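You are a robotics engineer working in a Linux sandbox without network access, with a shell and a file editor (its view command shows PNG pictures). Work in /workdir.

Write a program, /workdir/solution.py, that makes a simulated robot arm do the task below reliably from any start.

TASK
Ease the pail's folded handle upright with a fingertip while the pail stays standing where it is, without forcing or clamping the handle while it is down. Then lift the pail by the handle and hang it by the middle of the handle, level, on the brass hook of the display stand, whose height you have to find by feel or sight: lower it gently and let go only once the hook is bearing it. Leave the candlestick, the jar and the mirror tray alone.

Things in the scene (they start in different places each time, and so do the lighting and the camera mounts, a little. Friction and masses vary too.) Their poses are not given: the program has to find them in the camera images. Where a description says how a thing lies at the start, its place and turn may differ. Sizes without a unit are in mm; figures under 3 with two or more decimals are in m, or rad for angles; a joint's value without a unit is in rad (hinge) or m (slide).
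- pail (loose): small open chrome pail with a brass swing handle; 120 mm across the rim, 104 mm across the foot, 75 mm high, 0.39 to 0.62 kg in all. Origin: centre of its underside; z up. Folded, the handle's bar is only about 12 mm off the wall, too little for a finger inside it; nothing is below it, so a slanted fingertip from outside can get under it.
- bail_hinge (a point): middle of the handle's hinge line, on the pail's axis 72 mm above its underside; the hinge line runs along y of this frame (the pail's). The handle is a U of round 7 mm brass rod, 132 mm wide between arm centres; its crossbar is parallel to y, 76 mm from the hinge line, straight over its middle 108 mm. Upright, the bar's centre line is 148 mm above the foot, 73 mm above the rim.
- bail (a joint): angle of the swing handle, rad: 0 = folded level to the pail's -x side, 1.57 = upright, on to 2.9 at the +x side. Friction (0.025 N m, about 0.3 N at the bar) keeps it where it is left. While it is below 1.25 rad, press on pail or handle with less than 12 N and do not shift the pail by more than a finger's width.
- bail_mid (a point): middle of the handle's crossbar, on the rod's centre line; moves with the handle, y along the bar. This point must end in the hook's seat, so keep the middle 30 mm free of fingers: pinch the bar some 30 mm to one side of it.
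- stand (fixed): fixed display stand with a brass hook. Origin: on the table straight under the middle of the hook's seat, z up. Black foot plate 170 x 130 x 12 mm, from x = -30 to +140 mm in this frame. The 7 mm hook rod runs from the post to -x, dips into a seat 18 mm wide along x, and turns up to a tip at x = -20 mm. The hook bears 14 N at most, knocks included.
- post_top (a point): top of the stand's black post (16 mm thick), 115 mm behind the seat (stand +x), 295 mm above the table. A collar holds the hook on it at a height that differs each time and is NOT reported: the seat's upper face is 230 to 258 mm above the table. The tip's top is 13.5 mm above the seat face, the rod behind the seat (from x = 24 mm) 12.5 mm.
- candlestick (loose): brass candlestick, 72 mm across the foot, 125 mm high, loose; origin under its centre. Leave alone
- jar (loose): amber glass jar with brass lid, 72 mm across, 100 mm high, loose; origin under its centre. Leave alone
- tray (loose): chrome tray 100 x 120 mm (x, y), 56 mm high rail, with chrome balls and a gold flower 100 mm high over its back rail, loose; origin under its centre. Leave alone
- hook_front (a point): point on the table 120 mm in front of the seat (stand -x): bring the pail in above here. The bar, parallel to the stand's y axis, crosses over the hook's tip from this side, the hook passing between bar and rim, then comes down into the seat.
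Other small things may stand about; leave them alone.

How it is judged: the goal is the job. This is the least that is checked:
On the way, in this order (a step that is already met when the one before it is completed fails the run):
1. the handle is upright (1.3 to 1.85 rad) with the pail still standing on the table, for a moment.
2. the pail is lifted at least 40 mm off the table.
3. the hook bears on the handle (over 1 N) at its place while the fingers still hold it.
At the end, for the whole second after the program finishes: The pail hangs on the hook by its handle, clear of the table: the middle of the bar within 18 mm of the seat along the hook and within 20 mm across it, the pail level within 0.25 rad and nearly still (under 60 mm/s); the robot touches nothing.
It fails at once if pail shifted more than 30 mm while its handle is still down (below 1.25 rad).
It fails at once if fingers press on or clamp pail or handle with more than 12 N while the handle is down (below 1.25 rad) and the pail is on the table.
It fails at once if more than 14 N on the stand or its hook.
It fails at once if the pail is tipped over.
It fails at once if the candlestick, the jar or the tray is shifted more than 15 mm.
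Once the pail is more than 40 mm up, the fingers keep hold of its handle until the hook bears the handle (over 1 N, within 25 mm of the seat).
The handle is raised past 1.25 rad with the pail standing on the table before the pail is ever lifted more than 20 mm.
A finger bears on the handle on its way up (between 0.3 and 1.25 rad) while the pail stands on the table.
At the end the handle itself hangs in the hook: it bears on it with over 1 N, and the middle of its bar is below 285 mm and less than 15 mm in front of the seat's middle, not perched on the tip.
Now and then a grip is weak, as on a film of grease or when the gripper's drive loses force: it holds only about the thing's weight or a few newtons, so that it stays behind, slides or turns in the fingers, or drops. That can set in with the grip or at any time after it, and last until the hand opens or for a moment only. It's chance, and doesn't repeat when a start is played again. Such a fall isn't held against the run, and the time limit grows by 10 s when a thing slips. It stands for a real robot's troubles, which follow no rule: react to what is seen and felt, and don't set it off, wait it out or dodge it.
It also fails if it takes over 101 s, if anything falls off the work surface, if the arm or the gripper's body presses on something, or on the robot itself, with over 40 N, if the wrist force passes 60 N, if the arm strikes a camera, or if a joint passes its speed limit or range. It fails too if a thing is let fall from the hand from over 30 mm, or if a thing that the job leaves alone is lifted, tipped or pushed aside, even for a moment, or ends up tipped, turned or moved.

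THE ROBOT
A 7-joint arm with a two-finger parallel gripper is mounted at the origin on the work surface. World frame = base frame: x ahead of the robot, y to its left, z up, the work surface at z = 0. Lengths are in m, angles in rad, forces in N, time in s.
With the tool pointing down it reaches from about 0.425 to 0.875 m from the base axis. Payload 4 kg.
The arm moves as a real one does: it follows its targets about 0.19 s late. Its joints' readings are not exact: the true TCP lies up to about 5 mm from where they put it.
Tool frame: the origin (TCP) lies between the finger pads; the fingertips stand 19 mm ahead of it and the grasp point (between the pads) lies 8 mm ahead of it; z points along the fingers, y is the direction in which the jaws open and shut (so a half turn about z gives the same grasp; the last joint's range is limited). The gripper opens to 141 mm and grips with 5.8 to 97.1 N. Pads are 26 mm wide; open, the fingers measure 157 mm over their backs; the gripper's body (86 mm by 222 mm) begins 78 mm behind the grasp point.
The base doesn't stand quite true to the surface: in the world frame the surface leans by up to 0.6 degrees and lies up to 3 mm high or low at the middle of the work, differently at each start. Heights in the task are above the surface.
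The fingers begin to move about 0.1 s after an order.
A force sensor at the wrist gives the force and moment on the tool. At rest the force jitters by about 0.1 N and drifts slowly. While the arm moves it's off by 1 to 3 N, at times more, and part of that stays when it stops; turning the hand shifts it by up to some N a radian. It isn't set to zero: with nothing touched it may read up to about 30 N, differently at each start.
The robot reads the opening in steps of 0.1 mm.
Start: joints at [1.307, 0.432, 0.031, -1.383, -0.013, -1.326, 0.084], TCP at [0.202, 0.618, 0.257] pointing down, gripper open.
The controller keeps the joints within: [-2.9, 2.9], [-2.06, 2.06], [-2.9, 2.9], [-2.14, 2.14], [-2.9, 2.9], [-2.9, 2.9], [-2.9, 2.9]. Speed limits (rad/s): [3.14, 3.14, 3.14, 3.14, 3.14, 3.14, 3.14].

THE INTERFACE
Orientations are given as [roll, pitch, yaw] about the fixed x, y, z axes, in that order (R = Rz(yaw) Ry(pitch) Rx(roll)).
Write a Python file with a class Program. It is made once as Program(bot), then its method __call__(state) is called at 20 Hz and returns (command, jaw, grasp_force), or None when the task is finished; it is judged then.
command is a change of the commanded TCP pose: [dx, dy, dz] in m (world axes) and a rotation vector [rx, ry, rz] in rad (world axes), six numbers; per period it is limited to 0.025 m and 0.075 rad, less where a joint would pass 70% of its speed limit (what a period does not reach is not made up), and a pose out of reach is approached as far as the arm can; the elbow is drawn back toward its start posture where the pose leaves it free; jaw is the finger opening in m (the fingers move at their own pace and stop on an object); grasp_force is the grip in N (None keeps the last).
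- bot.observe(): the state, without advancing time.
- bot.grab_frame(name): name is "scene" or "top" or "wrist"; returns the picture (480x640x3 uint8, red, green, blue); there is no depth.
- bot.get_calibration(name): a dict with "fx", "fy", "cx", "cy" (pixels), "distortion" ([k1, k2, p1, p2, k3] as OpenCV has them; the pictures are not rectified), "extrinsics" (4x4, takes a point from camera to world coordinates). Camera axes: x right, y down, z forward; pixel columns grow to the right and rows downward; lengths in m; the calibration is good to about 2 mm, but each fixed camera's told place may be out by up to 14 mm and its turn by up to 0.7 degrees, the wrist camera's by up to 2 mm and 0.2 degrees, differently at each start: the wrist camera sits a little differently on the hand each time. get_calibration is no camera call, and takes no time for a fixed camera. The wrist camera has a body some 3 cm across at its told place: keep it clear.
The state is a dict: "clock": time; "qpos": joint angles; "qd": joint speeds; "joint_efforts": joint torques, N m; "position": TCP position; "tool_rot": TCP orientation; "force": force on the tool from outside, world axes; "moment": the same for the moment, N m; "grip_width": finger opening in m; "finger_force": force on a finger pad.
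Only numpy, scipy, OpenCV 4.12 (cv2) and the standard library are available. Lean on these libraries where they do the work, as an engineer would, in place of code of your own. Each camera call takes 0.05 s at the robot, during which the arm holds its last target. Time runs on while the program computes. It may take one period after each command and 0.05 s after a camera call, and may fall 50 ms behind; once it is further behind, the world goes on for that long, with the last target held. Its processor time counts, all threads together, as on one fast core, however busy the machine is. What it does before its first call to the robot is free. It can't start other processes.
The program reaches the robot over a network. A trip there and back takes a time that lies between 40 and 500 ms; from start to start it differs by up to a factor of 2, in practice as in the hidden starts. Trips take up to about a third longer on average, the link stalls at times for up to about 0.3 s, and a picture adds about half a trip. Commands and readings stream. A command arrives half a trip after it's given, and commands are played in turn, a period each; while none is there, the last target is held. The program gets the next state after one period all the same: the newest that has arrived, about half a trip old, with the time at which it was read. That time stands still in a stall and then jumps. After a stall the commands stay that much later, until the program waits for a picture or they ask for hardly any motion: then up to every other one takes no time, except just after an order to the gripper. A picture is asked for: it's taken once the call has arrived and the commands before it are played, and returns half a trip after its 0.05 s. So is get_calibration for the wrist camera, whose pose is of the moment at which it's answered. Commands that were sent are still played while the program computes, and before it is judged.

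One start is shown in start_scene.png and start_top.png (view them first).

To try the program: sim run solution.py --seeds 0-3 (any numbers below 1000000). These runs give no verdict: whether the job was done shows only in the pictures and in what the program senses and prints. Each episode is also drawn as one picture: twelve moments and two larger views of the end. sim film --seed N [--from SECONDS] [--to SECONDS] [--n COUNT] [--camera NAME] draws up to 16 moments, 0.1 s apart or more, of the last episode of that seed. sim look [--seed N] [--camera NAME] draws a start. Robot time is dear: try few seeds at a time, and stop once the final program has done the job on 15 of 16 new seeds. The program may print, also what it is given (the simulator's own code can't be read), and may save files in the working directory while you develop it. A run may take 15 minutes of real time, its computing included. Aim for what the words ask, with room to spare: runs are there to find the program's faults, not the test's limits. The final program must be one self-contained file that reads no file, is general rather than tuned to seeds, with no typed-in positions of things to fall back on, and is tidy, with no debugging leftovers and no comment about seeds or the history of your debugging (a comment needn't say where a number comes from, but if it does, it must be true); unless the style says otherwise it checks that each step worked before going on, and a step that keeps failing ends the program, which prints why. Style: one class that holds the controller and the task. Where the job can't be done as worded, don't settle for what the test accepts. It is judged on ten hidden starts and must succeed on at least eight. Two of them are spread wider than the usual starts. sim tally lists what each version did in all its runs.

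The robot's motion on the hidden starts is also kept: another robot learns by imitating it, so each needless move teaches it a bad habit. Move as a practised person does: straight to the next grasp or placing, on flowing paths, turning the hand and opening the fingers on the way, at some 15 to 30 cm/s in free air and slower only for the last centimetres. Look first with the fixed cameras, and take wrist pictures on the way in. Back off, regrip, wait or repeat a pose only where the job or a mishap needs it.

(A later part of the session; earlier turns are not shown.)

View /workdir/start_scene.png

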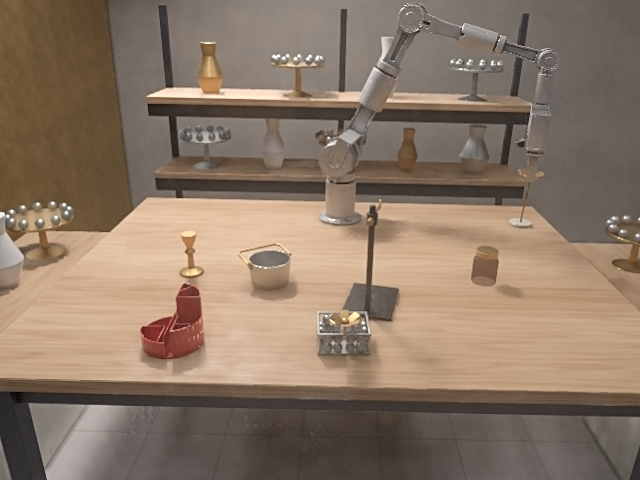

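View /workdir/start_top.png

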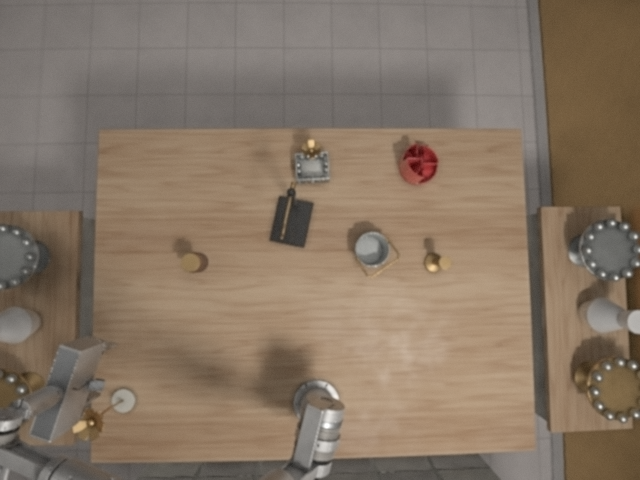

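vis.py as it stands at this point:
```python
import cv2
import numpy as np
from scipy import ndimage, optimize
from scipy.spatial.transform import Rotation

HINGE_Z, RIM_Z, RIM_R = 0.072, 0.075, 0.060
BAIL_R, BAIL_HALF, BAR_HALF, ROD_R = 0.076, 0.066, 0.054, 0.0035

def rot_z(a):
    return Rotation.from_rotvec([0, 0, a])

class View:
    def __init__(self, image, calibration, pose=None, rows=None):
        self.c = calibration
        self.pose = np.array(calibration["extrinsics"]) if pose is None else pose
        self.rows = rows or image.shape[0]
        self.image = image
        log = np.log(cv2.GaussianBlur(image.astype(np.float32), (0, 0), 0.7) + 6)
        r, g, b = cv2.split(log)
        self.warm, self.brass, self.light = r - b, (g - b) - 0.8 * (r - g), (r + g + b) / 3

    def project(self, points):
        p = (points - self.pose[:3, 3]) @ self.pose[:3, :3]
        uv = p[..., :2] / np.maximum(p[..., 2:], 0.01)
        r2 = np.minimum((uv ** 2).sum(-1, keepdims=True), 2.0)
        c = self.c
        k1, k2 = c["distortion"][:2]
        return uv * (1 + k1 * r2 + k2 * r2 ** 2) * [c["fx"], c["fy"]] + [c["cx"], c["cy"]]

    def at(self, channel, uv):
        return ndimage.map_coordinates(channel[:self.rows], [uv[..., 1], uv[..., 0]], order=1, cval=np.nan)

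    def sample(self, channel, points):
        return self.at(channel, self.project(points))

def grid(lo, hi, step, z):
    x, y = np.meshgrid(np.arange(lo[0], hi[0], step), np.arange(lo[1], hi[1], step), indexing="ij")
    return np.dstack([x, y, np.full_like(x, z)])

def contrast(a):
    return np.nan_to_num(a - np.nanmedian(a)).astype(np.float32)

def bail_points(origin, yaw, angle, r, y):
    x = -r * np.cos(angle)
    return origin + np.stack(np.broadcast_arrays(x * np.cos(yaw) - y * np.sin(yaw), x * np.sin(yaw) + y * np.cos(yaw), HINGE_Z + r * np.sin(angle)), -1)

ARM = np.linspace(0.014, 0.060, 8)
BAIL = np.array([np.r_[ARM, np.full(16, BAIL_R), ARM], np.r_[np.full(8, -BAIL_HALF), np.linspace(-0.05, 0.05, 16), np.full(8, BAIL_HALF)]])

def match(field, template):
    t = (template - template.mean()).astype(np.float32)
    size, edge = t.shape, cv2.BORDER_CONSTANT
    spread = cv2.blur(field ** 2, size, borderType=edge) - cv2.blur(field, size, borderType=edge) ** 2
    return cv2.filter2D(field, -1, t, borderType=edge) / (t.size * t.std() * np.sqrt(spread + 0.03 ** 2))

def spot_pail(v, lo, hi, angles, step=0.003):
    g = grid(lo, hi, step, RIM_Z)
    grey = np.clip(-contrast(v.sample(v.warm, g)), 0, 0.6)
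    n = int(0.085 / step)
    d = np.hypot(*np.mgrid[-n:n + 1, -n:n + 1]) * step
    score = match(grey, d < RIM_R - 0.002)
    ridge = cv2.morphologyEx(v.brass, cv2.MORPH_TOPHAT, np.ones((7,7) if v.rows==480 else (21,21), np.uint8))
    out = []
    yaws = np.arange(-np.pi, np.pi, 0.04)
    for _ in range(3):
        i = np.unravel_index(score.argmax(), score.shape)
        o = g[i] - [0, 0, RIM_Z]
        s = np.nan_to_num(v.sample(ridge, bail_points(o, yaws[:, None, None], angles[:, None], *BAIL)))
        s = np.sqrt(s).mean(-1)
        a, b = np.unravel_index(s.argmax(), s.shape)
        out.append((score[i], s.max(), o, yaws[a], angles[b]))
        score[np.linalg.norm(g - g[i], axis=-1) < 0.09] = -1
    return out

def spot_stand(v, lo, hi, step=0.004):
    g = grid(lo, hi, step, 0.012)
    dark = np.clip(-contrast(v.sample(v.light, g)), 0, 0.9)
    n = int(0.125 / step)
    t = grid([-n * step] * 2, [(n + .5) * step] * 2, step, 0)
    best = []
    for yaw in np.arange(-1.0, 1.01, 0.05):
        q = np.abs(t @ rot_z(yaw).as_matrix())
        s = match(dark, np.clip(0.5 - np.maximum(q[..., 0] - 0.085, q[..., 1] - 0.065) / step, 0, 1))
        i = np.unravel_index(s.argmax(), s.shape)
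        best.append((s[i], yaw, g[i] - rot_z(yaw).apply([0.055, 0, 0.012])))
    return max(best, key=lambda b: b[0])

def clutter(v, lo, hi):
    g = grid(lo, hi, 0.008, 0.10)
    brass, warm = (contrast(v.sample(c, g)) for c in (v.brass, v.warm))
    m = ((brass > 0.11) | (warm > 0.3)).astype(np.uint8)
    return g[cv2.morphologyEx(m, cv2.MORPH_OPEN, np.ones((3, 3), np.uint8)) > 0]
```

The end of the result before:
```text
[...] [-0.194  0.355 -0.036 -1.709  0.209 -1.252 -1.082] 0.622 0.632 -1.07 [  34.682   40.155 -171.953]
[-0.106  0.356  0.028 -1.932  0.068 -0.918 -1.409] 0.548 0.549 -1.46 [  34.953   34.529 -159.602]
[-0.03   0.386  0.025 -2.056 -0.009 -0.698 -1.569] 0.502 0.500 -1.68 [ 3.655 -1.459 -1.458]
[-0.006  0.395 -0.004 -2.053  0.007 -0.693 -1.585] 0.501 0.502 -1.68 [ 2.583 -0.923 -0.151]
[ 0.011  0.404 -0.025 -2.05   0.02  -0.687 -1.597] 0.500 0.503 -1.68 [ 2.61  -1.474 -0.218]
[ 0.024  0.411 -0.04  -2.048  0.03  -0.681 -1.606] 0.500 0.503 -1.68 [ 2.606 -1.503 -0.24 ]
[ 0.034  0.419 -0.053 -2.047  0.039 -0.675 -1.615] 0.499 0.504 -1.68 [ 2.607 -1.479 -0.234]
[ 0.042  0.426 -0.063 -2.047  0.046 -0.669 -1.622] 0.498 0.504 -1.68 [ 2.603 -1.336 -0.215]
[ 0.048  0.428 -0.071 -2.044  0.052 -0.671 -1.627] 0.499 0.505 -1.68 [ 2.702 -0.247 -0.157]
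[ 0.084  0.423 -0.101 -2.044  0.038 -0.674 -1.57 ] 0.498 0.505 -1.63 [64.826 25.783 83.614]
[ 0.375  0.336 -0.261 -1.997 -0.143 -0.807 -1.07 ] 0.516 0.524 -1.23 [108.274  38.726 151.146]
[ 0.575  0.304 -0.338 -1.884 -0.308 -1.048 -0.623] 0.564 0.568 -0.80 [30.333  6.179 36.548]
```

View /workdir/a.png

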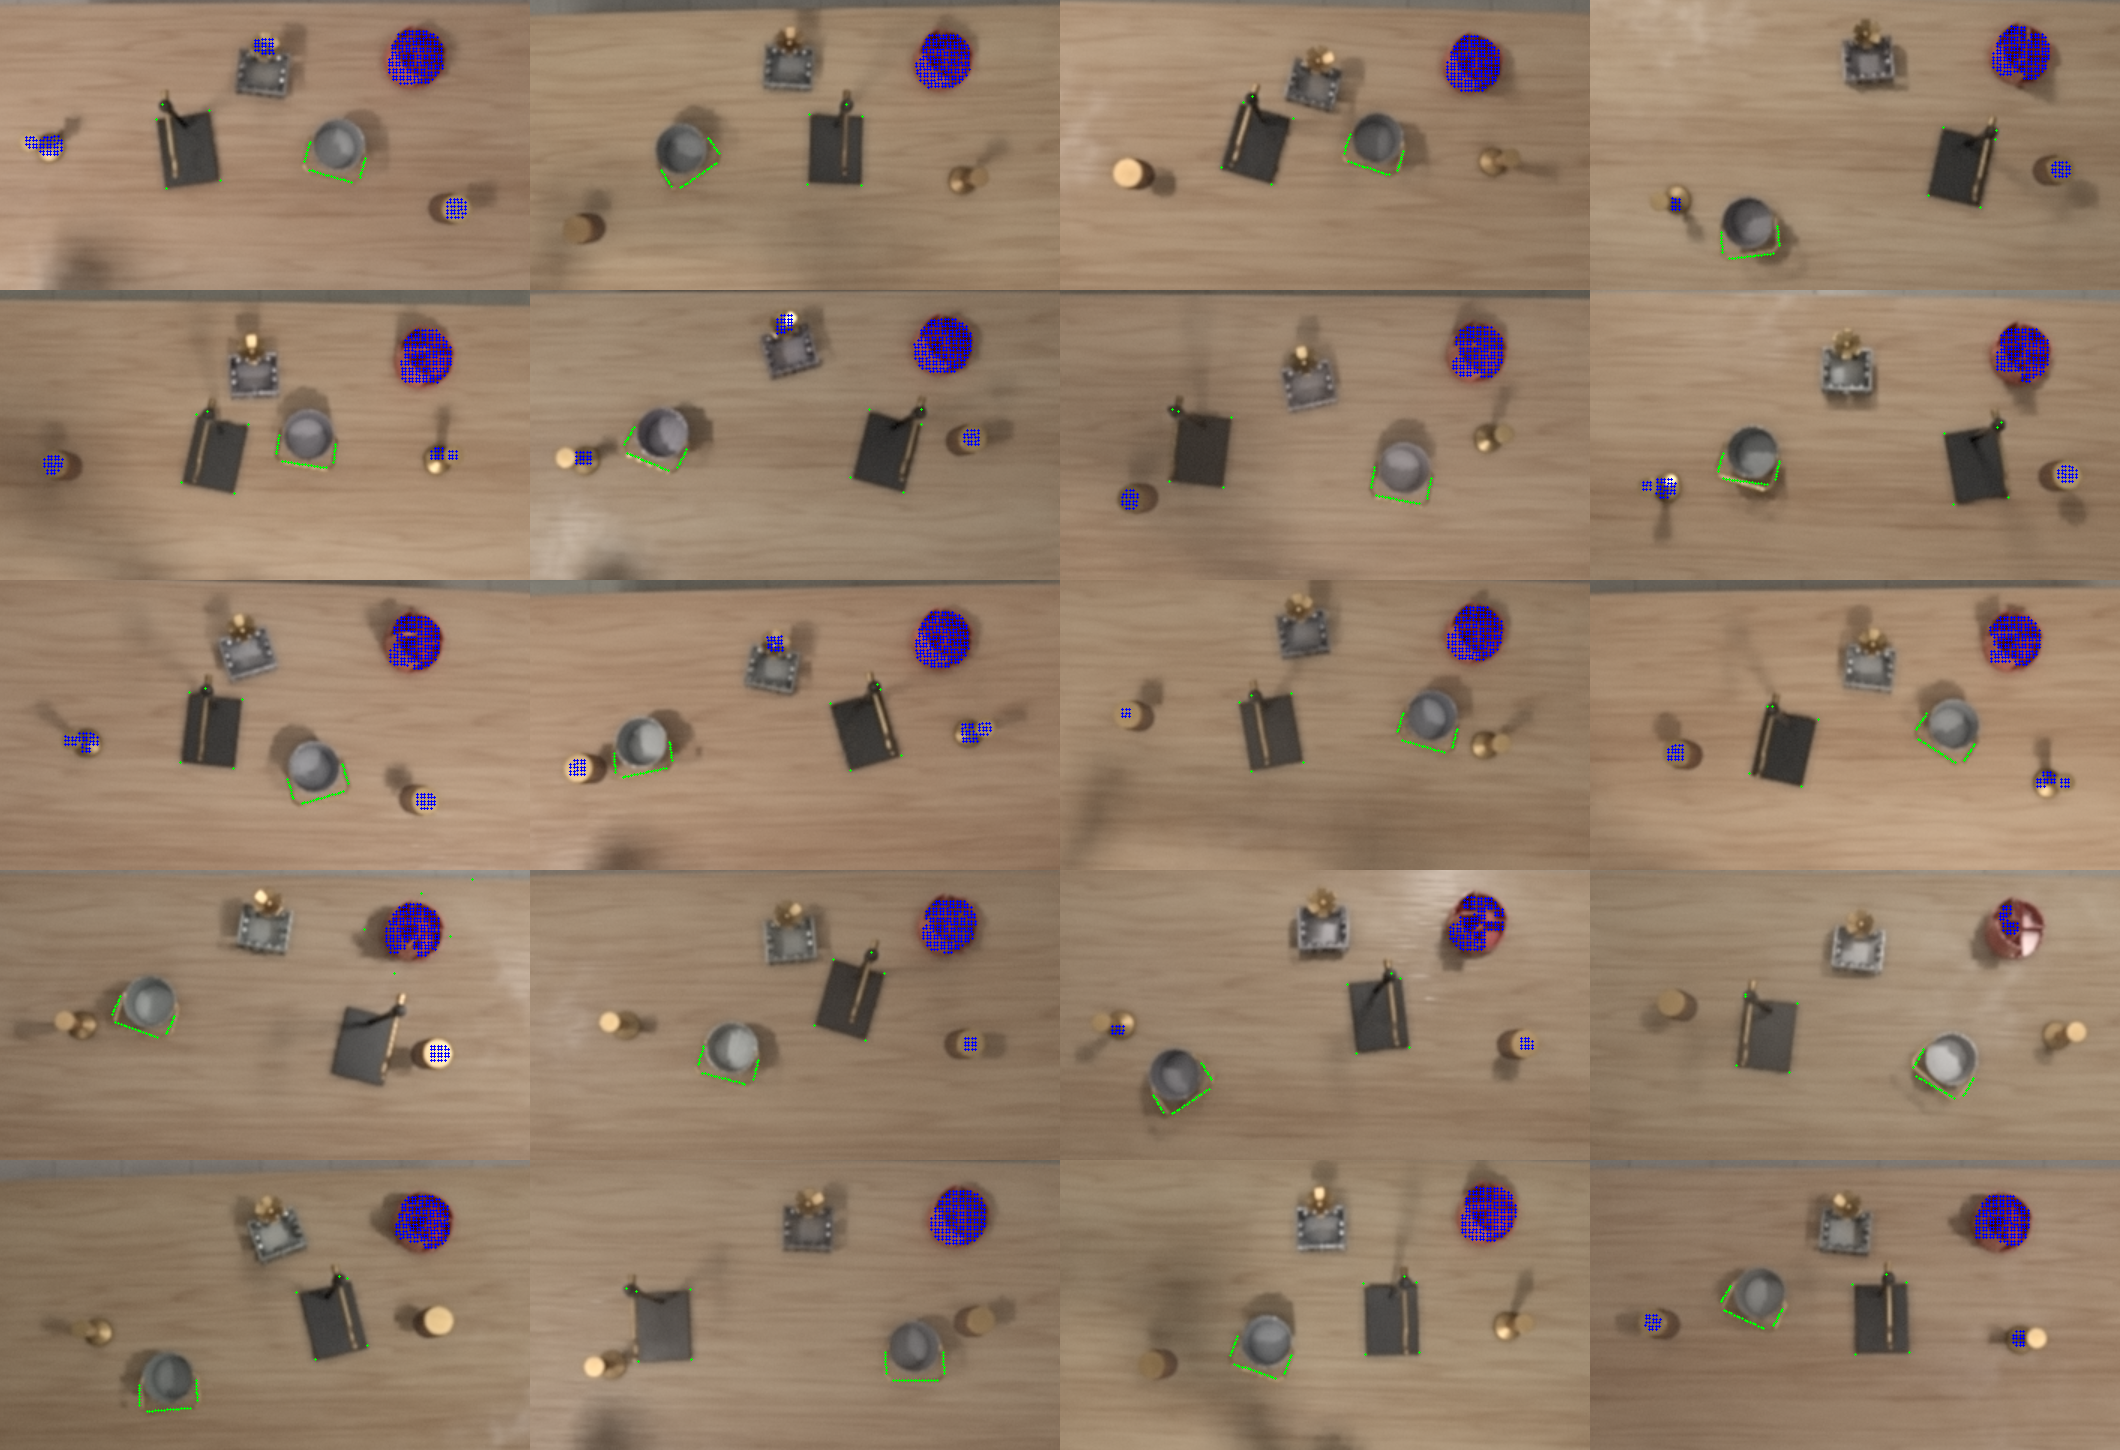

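```bash
cd /workdir; python3 - <<'E'
s=open('vis.py').read()
s=s.replace("    n = int(0.125 / step)","    dark[contrast(v.sample(v.warm, g)) > 0.15] = 0\n    n = int(0.125 / step)")
s=s[:s.index('def clutter')]+'''
def clutter(v, lo, hi, pail, stand, step=0.005):
    g = grid(lo, hi, step, 0.055)
    brass, warm = (contrast(v.sample(c, g)) for c in (v.brass, v.warm))
    m = (brass - cv2.blur(np.clip(brass, -0.04, 0.04), (41, 41)) > 0.045) | (warm > 0.15)
    m &= np.linalg.norm(g[..., :2] - pail[:2], axis=-1) > 0.085
    m = ndimage.binary_opening(m, np.ones((4, 4)))
    labels, n = ndimage.label(ndimage.binary_closing(m, iterations=2))
    blobs = [g[labels == i + 1] for i in range(n)]
    return [(b.mean(0)[:2], max(0.036, 0.9 * step * np.sqrt(len(b) / np.pi))) for b in blobs if len(b) > 40]
'''
open('vis.py','w').write(s)
E
cat > m.py <<'E'
import pickle,glob,time
from vis import *
np.set_printoptions(precision=3,suppress=True,linewidth=170)
T=[pickle.load(open(f,'rb')) for f in sorted(glob.glob('d/p*.pkl'))]
def mont(L,n): return np.vstack([np.hstack(L[i:i+n]) for i in range(0,len(L),n)])[...,::-1]
O=[]
BOX=np.array([[0,0,-.13,.043,.111,.06],[0,0,-.28,.05,.05,.1],[.07,0,-.178,.02,.02,.02],[0,0,-.025,.013,.062,.045]])
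def clear(p,R,pts):
    q=(pts-p)@R
    d=np.abs(q[:,None]-BOX[:,:3])-BOX[:,3:]
    return (np.linalg.norm(np.maximum(d,0),axis=-1)+np.minimum(d.max(-1),0)).min()
for k,t in enumerate(T):
    t0=time.time();v=View(t['top'],t['top_cal']); o=spot_pail(v,(.3,-.6),(.92,.6),np.arange(0,.5,.1)); s=spot_stand(v,(.3,-.6),(.92,.6))
    C=clutter(v,(.3,-.65),(.92,.65),o[0][2],s)
    im=cv2.resize(t['top'],None,fx=1.5,fy=1.5)
    a=np.arange(0,6.28,.4)
    cp=np.array([[c[0]+r*np.cos(x),c[1]+r*np.sin(x),z] for c,r in C for x in a for z in(.08,.125)])
    sp=s[2]+rot_z(s[1]).apply([[x,0,z] for x in np.linspace(-.025,.16,10) for z in (.225,.272)]+[[.115,0,z] for z in np.linspace(0,.295,15)])
    for p in v.project(np.r_[bail_points(*o[0][2:],*BAIL),cp[1::2],sp]): cv2.circle(im,tuple(((p+.5)*1.5).astype(int)),1,(0,255,0),-1)
    O.append(im[190:480,220:750])
    out='%2d'%k
    for sg in(1,-1):
      for th in(.52,.35):
        d=np.array([0,-sg*np.sin(th),-np.cos(th)]);u=np.array([0,-sg*np.cos(th),np.sin(th)]);Rz=rot_z(o[0][3]).as_matrix()
        R=Rz@np.c_[u,np.cross(d,u),d];p=o[0][2]+Rz@(np.array([0,sg*.066,.060])+.003*d-.0165*u)
        w=p-.3427*R[:,2]-[0,0,.2428]
        out+=' | w%.3f q7 %5.2f c%4.0f s%4.0f'%(np.linalg.norm(w),np.arctan2(w[1],w[0])-(o[0][3]-sg*1.57),1e3*clear(p,R,cp),1e3*min(clear(p-b*R[:,2],R,sp) for b in(0,.06,.12)))
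    print(out)
cv2.imwrite('a.png',mont(O,4))
E
python3 m.py
```

View /workdir/a.png

```text
 0 | w0.728 q7  1.94 c  52 s  66 | w0.716 q7  1.87 c  65 s 112 | w0.722 q7 -1.91 c  69 s 398 | w0.711 q7 -1.84 c  69 s 386
 1 | w0.689 q7  1.76 c  77 s 375 | w0.686 q7  1.68 c 105 s 364 | w0.772 q7 -2.08 c 120 s  76 | w0.753 q7 -2.02 c 150 s 120
 2 | w0.756 q7  1.99 c   5 s  -2 | w0.741 q7  1.93 c  14 s  50 | w0.716 q7 -1.84 c  63 s 333 | w0.709 q7 -1.77 c  64 s 325
 3 | w0.639 q7  2.32 c -26 s 571 | w0.611 q7  2.26 c -13 s 542 | w0.478 q7 -1.72 c 202 s 197 | w0.480 q7 -1.61 c 204 s 261
 4 | w0.705 q7  1.93 c  48 s -43 | w0.693 q7  1.86 c  48 s -12 | w0.706 q7 -1.94 c  67 s 267 | w0.694 q7 -1.87 c  79 s 257
 5 | w0.905 q7  2.59 c -15 s 568 | w0.866 q7  2.56 c  -8 s 562 | w0.550 q7 -1.05 c 196 s 217 | w0.582 q7 -0.97 c 187 s 280
 6 | w0.625 q7  1.81 c 104 s 182 | w0.620 q7  1.73 c 122 s 248 | w0.701 q7 -2.10 c  -8 s 544 | w0.681 q7 -2.03 c   5 s 533
 7 | w0.795 q7  2.34 c  -5 s 566 | w0.765 q7  2.29 c  12 s 560 | w0.578 q7 -1.48 c 138 s 206 | w0.590 q7 -1.39 c 139 s 272
 8 | w0.489 q7  1.46 c 221 s -17 | w0.504 q7  1.35 c 220 s  15 | w0.736 q7 -2.43 c  31 s 277 | w0.703 q7 -2.38 c  49 s 265
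 9 | w0.838 q7  2.19 c -26 s 581 | w0.814 q7  2.13 c -17 s 570 | w0.687 q7 -1.60 c 140 s 213 | w0.692 q7 -1.52 c 166 s 282
10 | w0.714 q7  1.79 c  97 s  93 | w0.709 q7  1.72 c  88 s 139 | w0.776 q7 -2.03 c -24 s 419 | w0.759 q7 -1.97 c -16 s 407
11 | w0.774 q7  2.13 c  54 s  95 | w0.753 q7  2.07 c  76 s 141 | w0.666 q7 -1.71 c  54 s 414 | w0.666 q7 -1.63 c  76 s 407
12 | w0.904 q7  2.49 c -23 s 557 | w0.868 q7  2.45 c -16 s 555 | w0.595 q7 -1.19 c 161 s 207 | w0.620 q7 -1.12 c 163 s 269
13 | w0.756 q7  2.38 c  59 s 326 | w0.724 q7  2.33 c  82 s 299 | w0.530 q7 -1.49 c 196 s  -7 | w0.543 q7 -1.39 c 194 s  28
14 | w0.635 q7  1.98 c  32 s 534 | w0.621 q7  1.90 c  29 s 522 | w0.635 q7 -1.98 c 110 s 199 | w0.621 q7 -1.90 c  99 s 244
15 | w0.659 q7  2.08 c 133 s 149 | w0.641 q7  2.00 c 159 s 199 | w0.607 q7 -1.88 c  39 s 483 | w0.599 q7 -1.80 c  47 s 471
16 | w0.670 q7  2.30 c -15 s 456 | w0.642 q7  2.24 c  -6 s 453 | w0.506 q7 -1.68 c 206 s 124 | w0.509 q7 -1.58 c 201 s 172
17 | w0.528 q7  1.53 c 179 s 280 | w0.538 q7  1.44 c 181 s 350 | w0.738 q7 -2.35 c -26 s 651 | w0.708 q7 -2.30 c -15 s 637
18 | w0.725 q7  2.43 c  32 s 329 | w0.692 q7  2.38 c  50 s 317 | w0.481 q7 -1.47 c 220 s  15 | w0.495 q7 -1.36 c 217 s  59
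19 | w0.905 q7  2.50 c  27 s 319 | w0.869 q7  2.46 c  36 s 317 | w0.591 q7 -1.18 c 128 s   6 | w0.618 q7 -1.10 c 128 s  39
```

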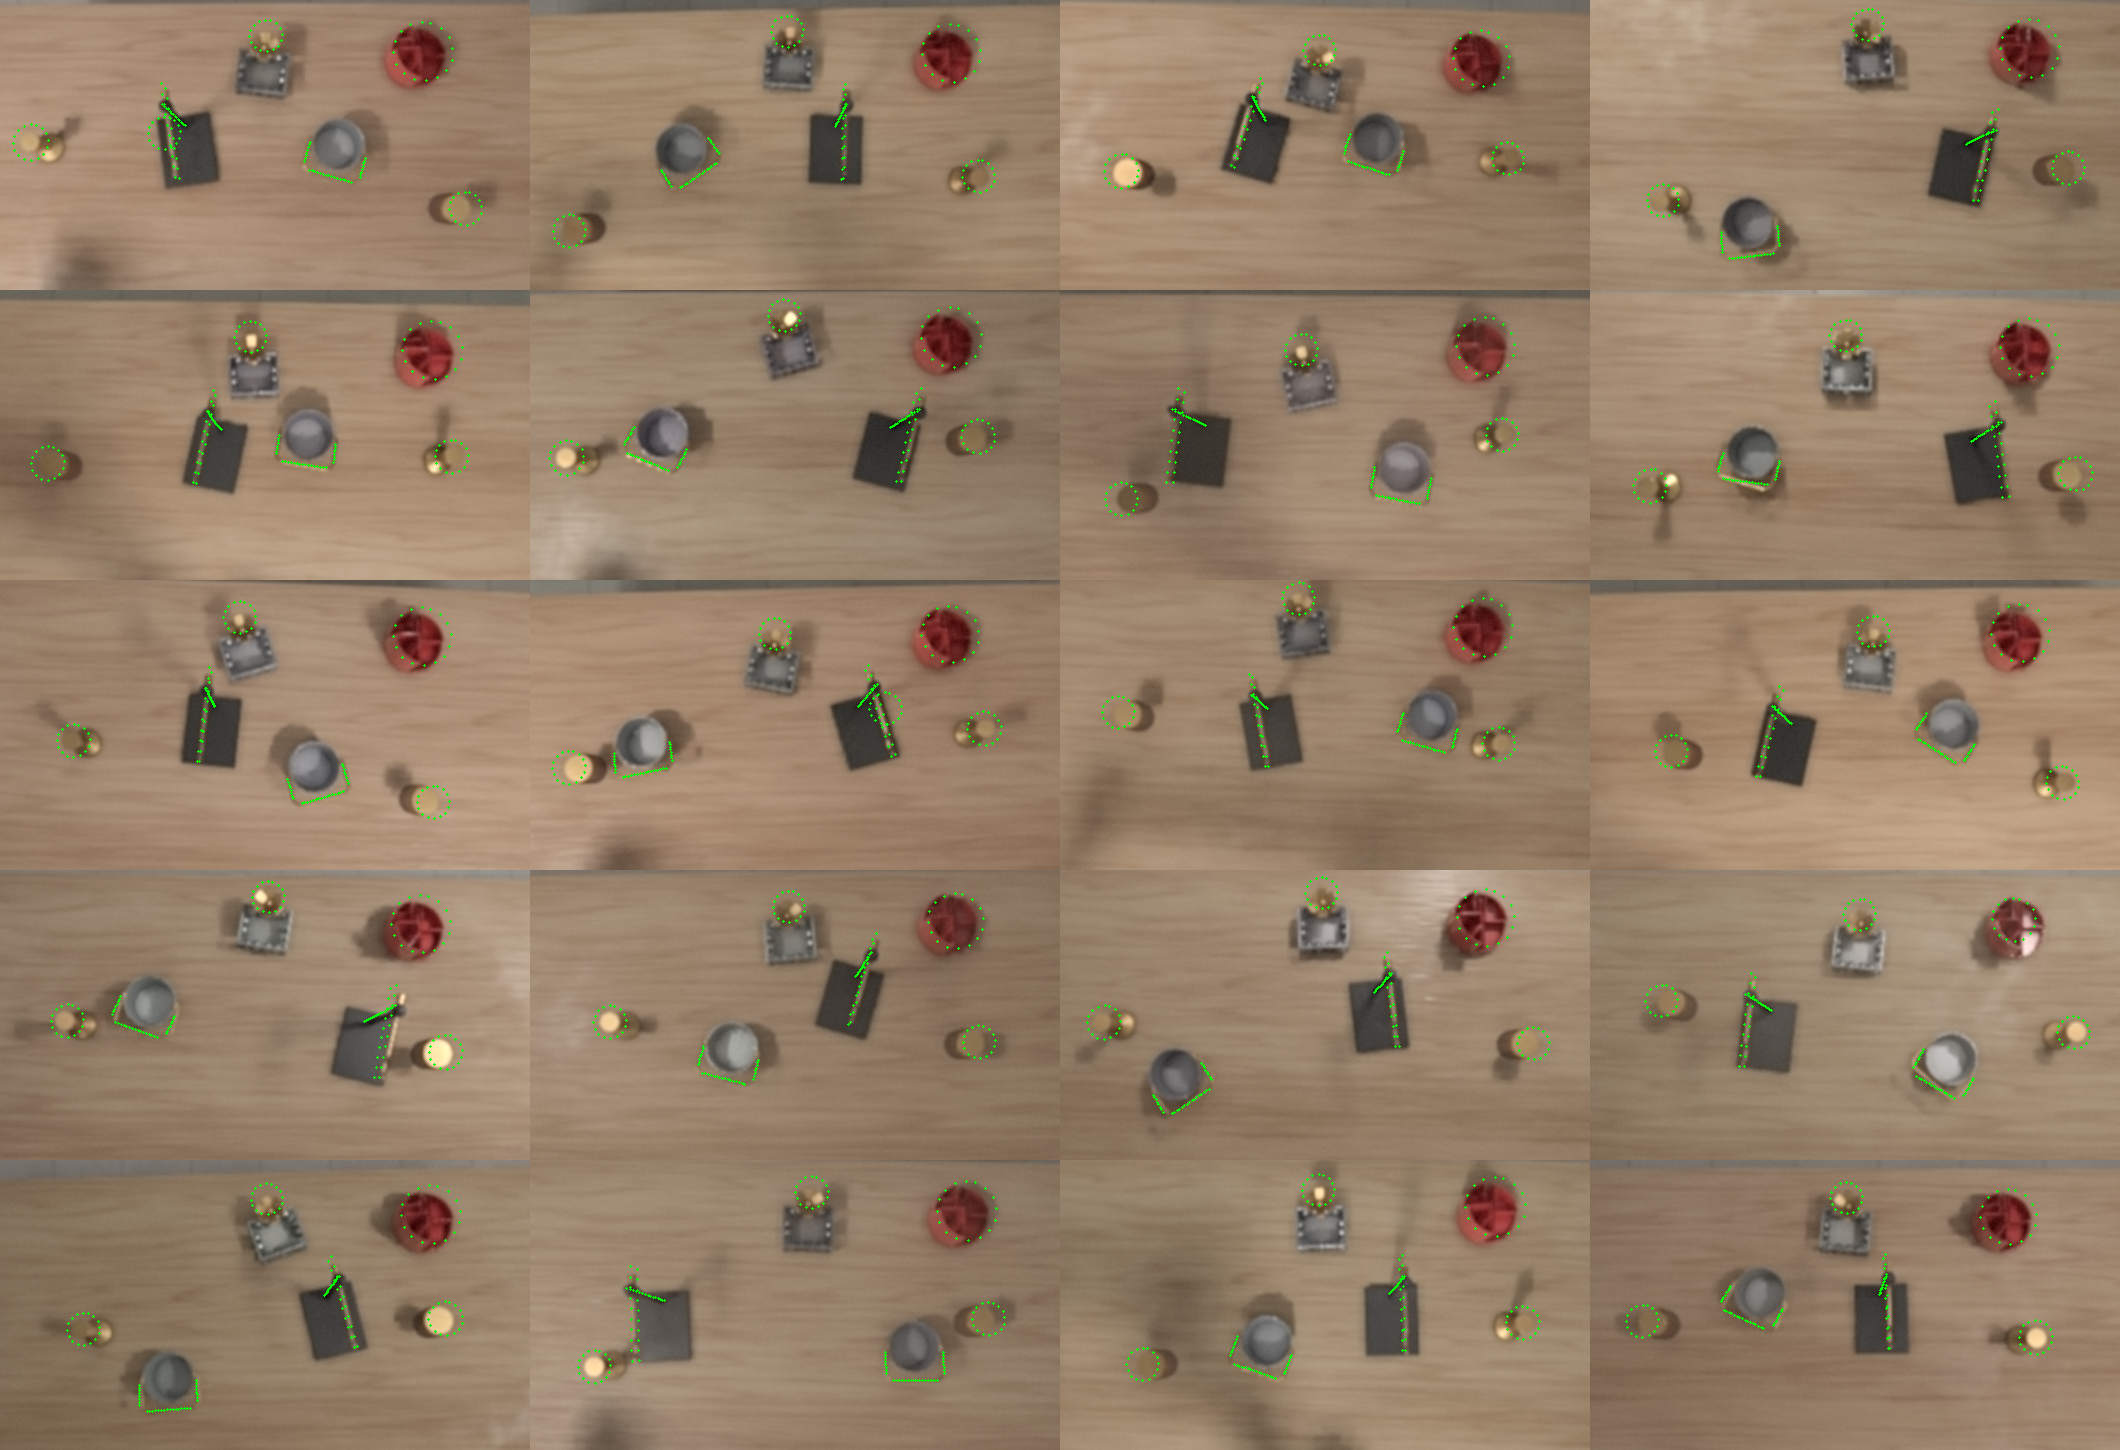

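```bash
cd /workdir; cat > ex2.py <<'E'
exec(open('/workdir/vis.py').read())
import pickle
class Program:
    def __init__(s,bot):
        s.bot=bot; s.g=None; s.pics=[]
    def __call__(s,st):
        s.st=st
        if s.g is None:
            r=st['tool_rot'].copy(); r[0]%=2*np.pi
            s.q=np.r_[st['position'],r,.14]; s.g=s.task()
        c=next(s.g,None)
        if c is None:
            pickle.dump(s.pics,open('/workdir/d/h%d.pkl'%(s.key),'wb')); return None
        return c,s.q[6],20
    def to(s,q):
        c=np.r_[q[:3]-s.q[:3],(Rotation.from_euler('xyz',q[3:6])*Rotation.from_euler('xyz',s.q[3:6]).inv()).as_rotvec()]; s.q=q; return c
    def mv(s,*W):
        P=[s.q]
        for q,v in W:
            d=q-P[-1]; n=int(np.ceil(20*max(np.linalg.norm(d[:3])/v,np.linalg.norm(d[3:6])/1.1,.01)))
            P+=list(np.linspace(P[-1],q,n+1)[1:])
        k=np.hanning(13)[1:-1]; P=ndimage.convolve1d(np.pad(P,((5,5),(0,0)),'edge'),k/k.sum(),axis=0,mode='nearest')
        for q in P: yield s.to(q)
    def pic(s):
        for i in range(10): yield np.zeros(6)
        im=s.bot.grab_frame('wrist'); s.pics.append((im,s.bot.get_calibration('wrist'),s.bot.observe(),s.q.copy()))
    def task(s):
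        v=View(s.bot.grab_frame('top'),s.bot.get_calibration('top'))
        _,_,o,yaw,_=spot_pail(v,(.3,-.6),(.92,.6),np.arange(0,.5,.1))[0]; s.key=int(o[0]*1000)
        sg=-1
        def pose(y,z,th,x=0): return np.r_[o+rot_z(yaw).apply([x,sg*y,z]),np.pi,-th,yaw-sg*np.pi/2,.104]
        h=pose(.135,.175,.52)
        m=h.copy(); m[2]=.33
        yield from s.mv((np.r_[.35,.45,.34,s.q[3:]],.25),(m,.25),(h,.2))
        yield from s.pic()
        for q in (pose(.135,.175,.52,.04),pose(.1,.2,.52,-.03),pose(.16,.16,.52),pose(.1,.14,.52),pose(.08,.2,0.1),pose(.135,.175,.52)):
            yield from s.mv((q,.2)); yield from s.pic()
E
sim run ex2.py --seeds 7; sim run ex2.py --seeds 14; ls d/h*; cat > m.py <<'E'
import pickle,cv2,numpy as np,glob
from vis import *
def mont(L,n): return np.vstack([np.hstack(L[i:i+n]) for i in range(0,len(L),n)])[...,::-1]
O=[]
for f in sorted(glob.glob('d/h*')):
    P=pickle.load(open(f,'rb'));v=View(*P[0][:2])
    g=lambda a,k:np.dstack([np.clip(128+k*(a-np.median(a[:270])),0,255).astype(np.uint8)]*3)
    O+=[cv2.resize(a[:300,140:500],None,fx=1.8,fy=1.8,interpolation=cv2.INTER_CUBIC) for a in (P[0][0],g(v.brass,400),g(v.warm,200))]
cv2.imwrite('a.png',mont(O,3))
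E
python3 m.py
```

View /workdir/a.png

```text
seed 7: ran (17.85 s)
  peaks (forces smoothed over 0.04 s; joint_speed as a share of its limit): {'wrist_N': 3.94, 'joint_speed': 0.38}
seed 7 drawn, picture: /workdir/pics/film_24_7.png
1 run
seed 14: ran (16.22 s)
  peaks (forces smoothed over 0.04 s; joint_speed as a share of its limit): {'wrist_N': 3.23, 'joint_speed': 0.52}
seed 14 drawn, picture: /workdir/pics/film_25_14.png
1 run
d/h468.pkl
d/h594.pkl
```

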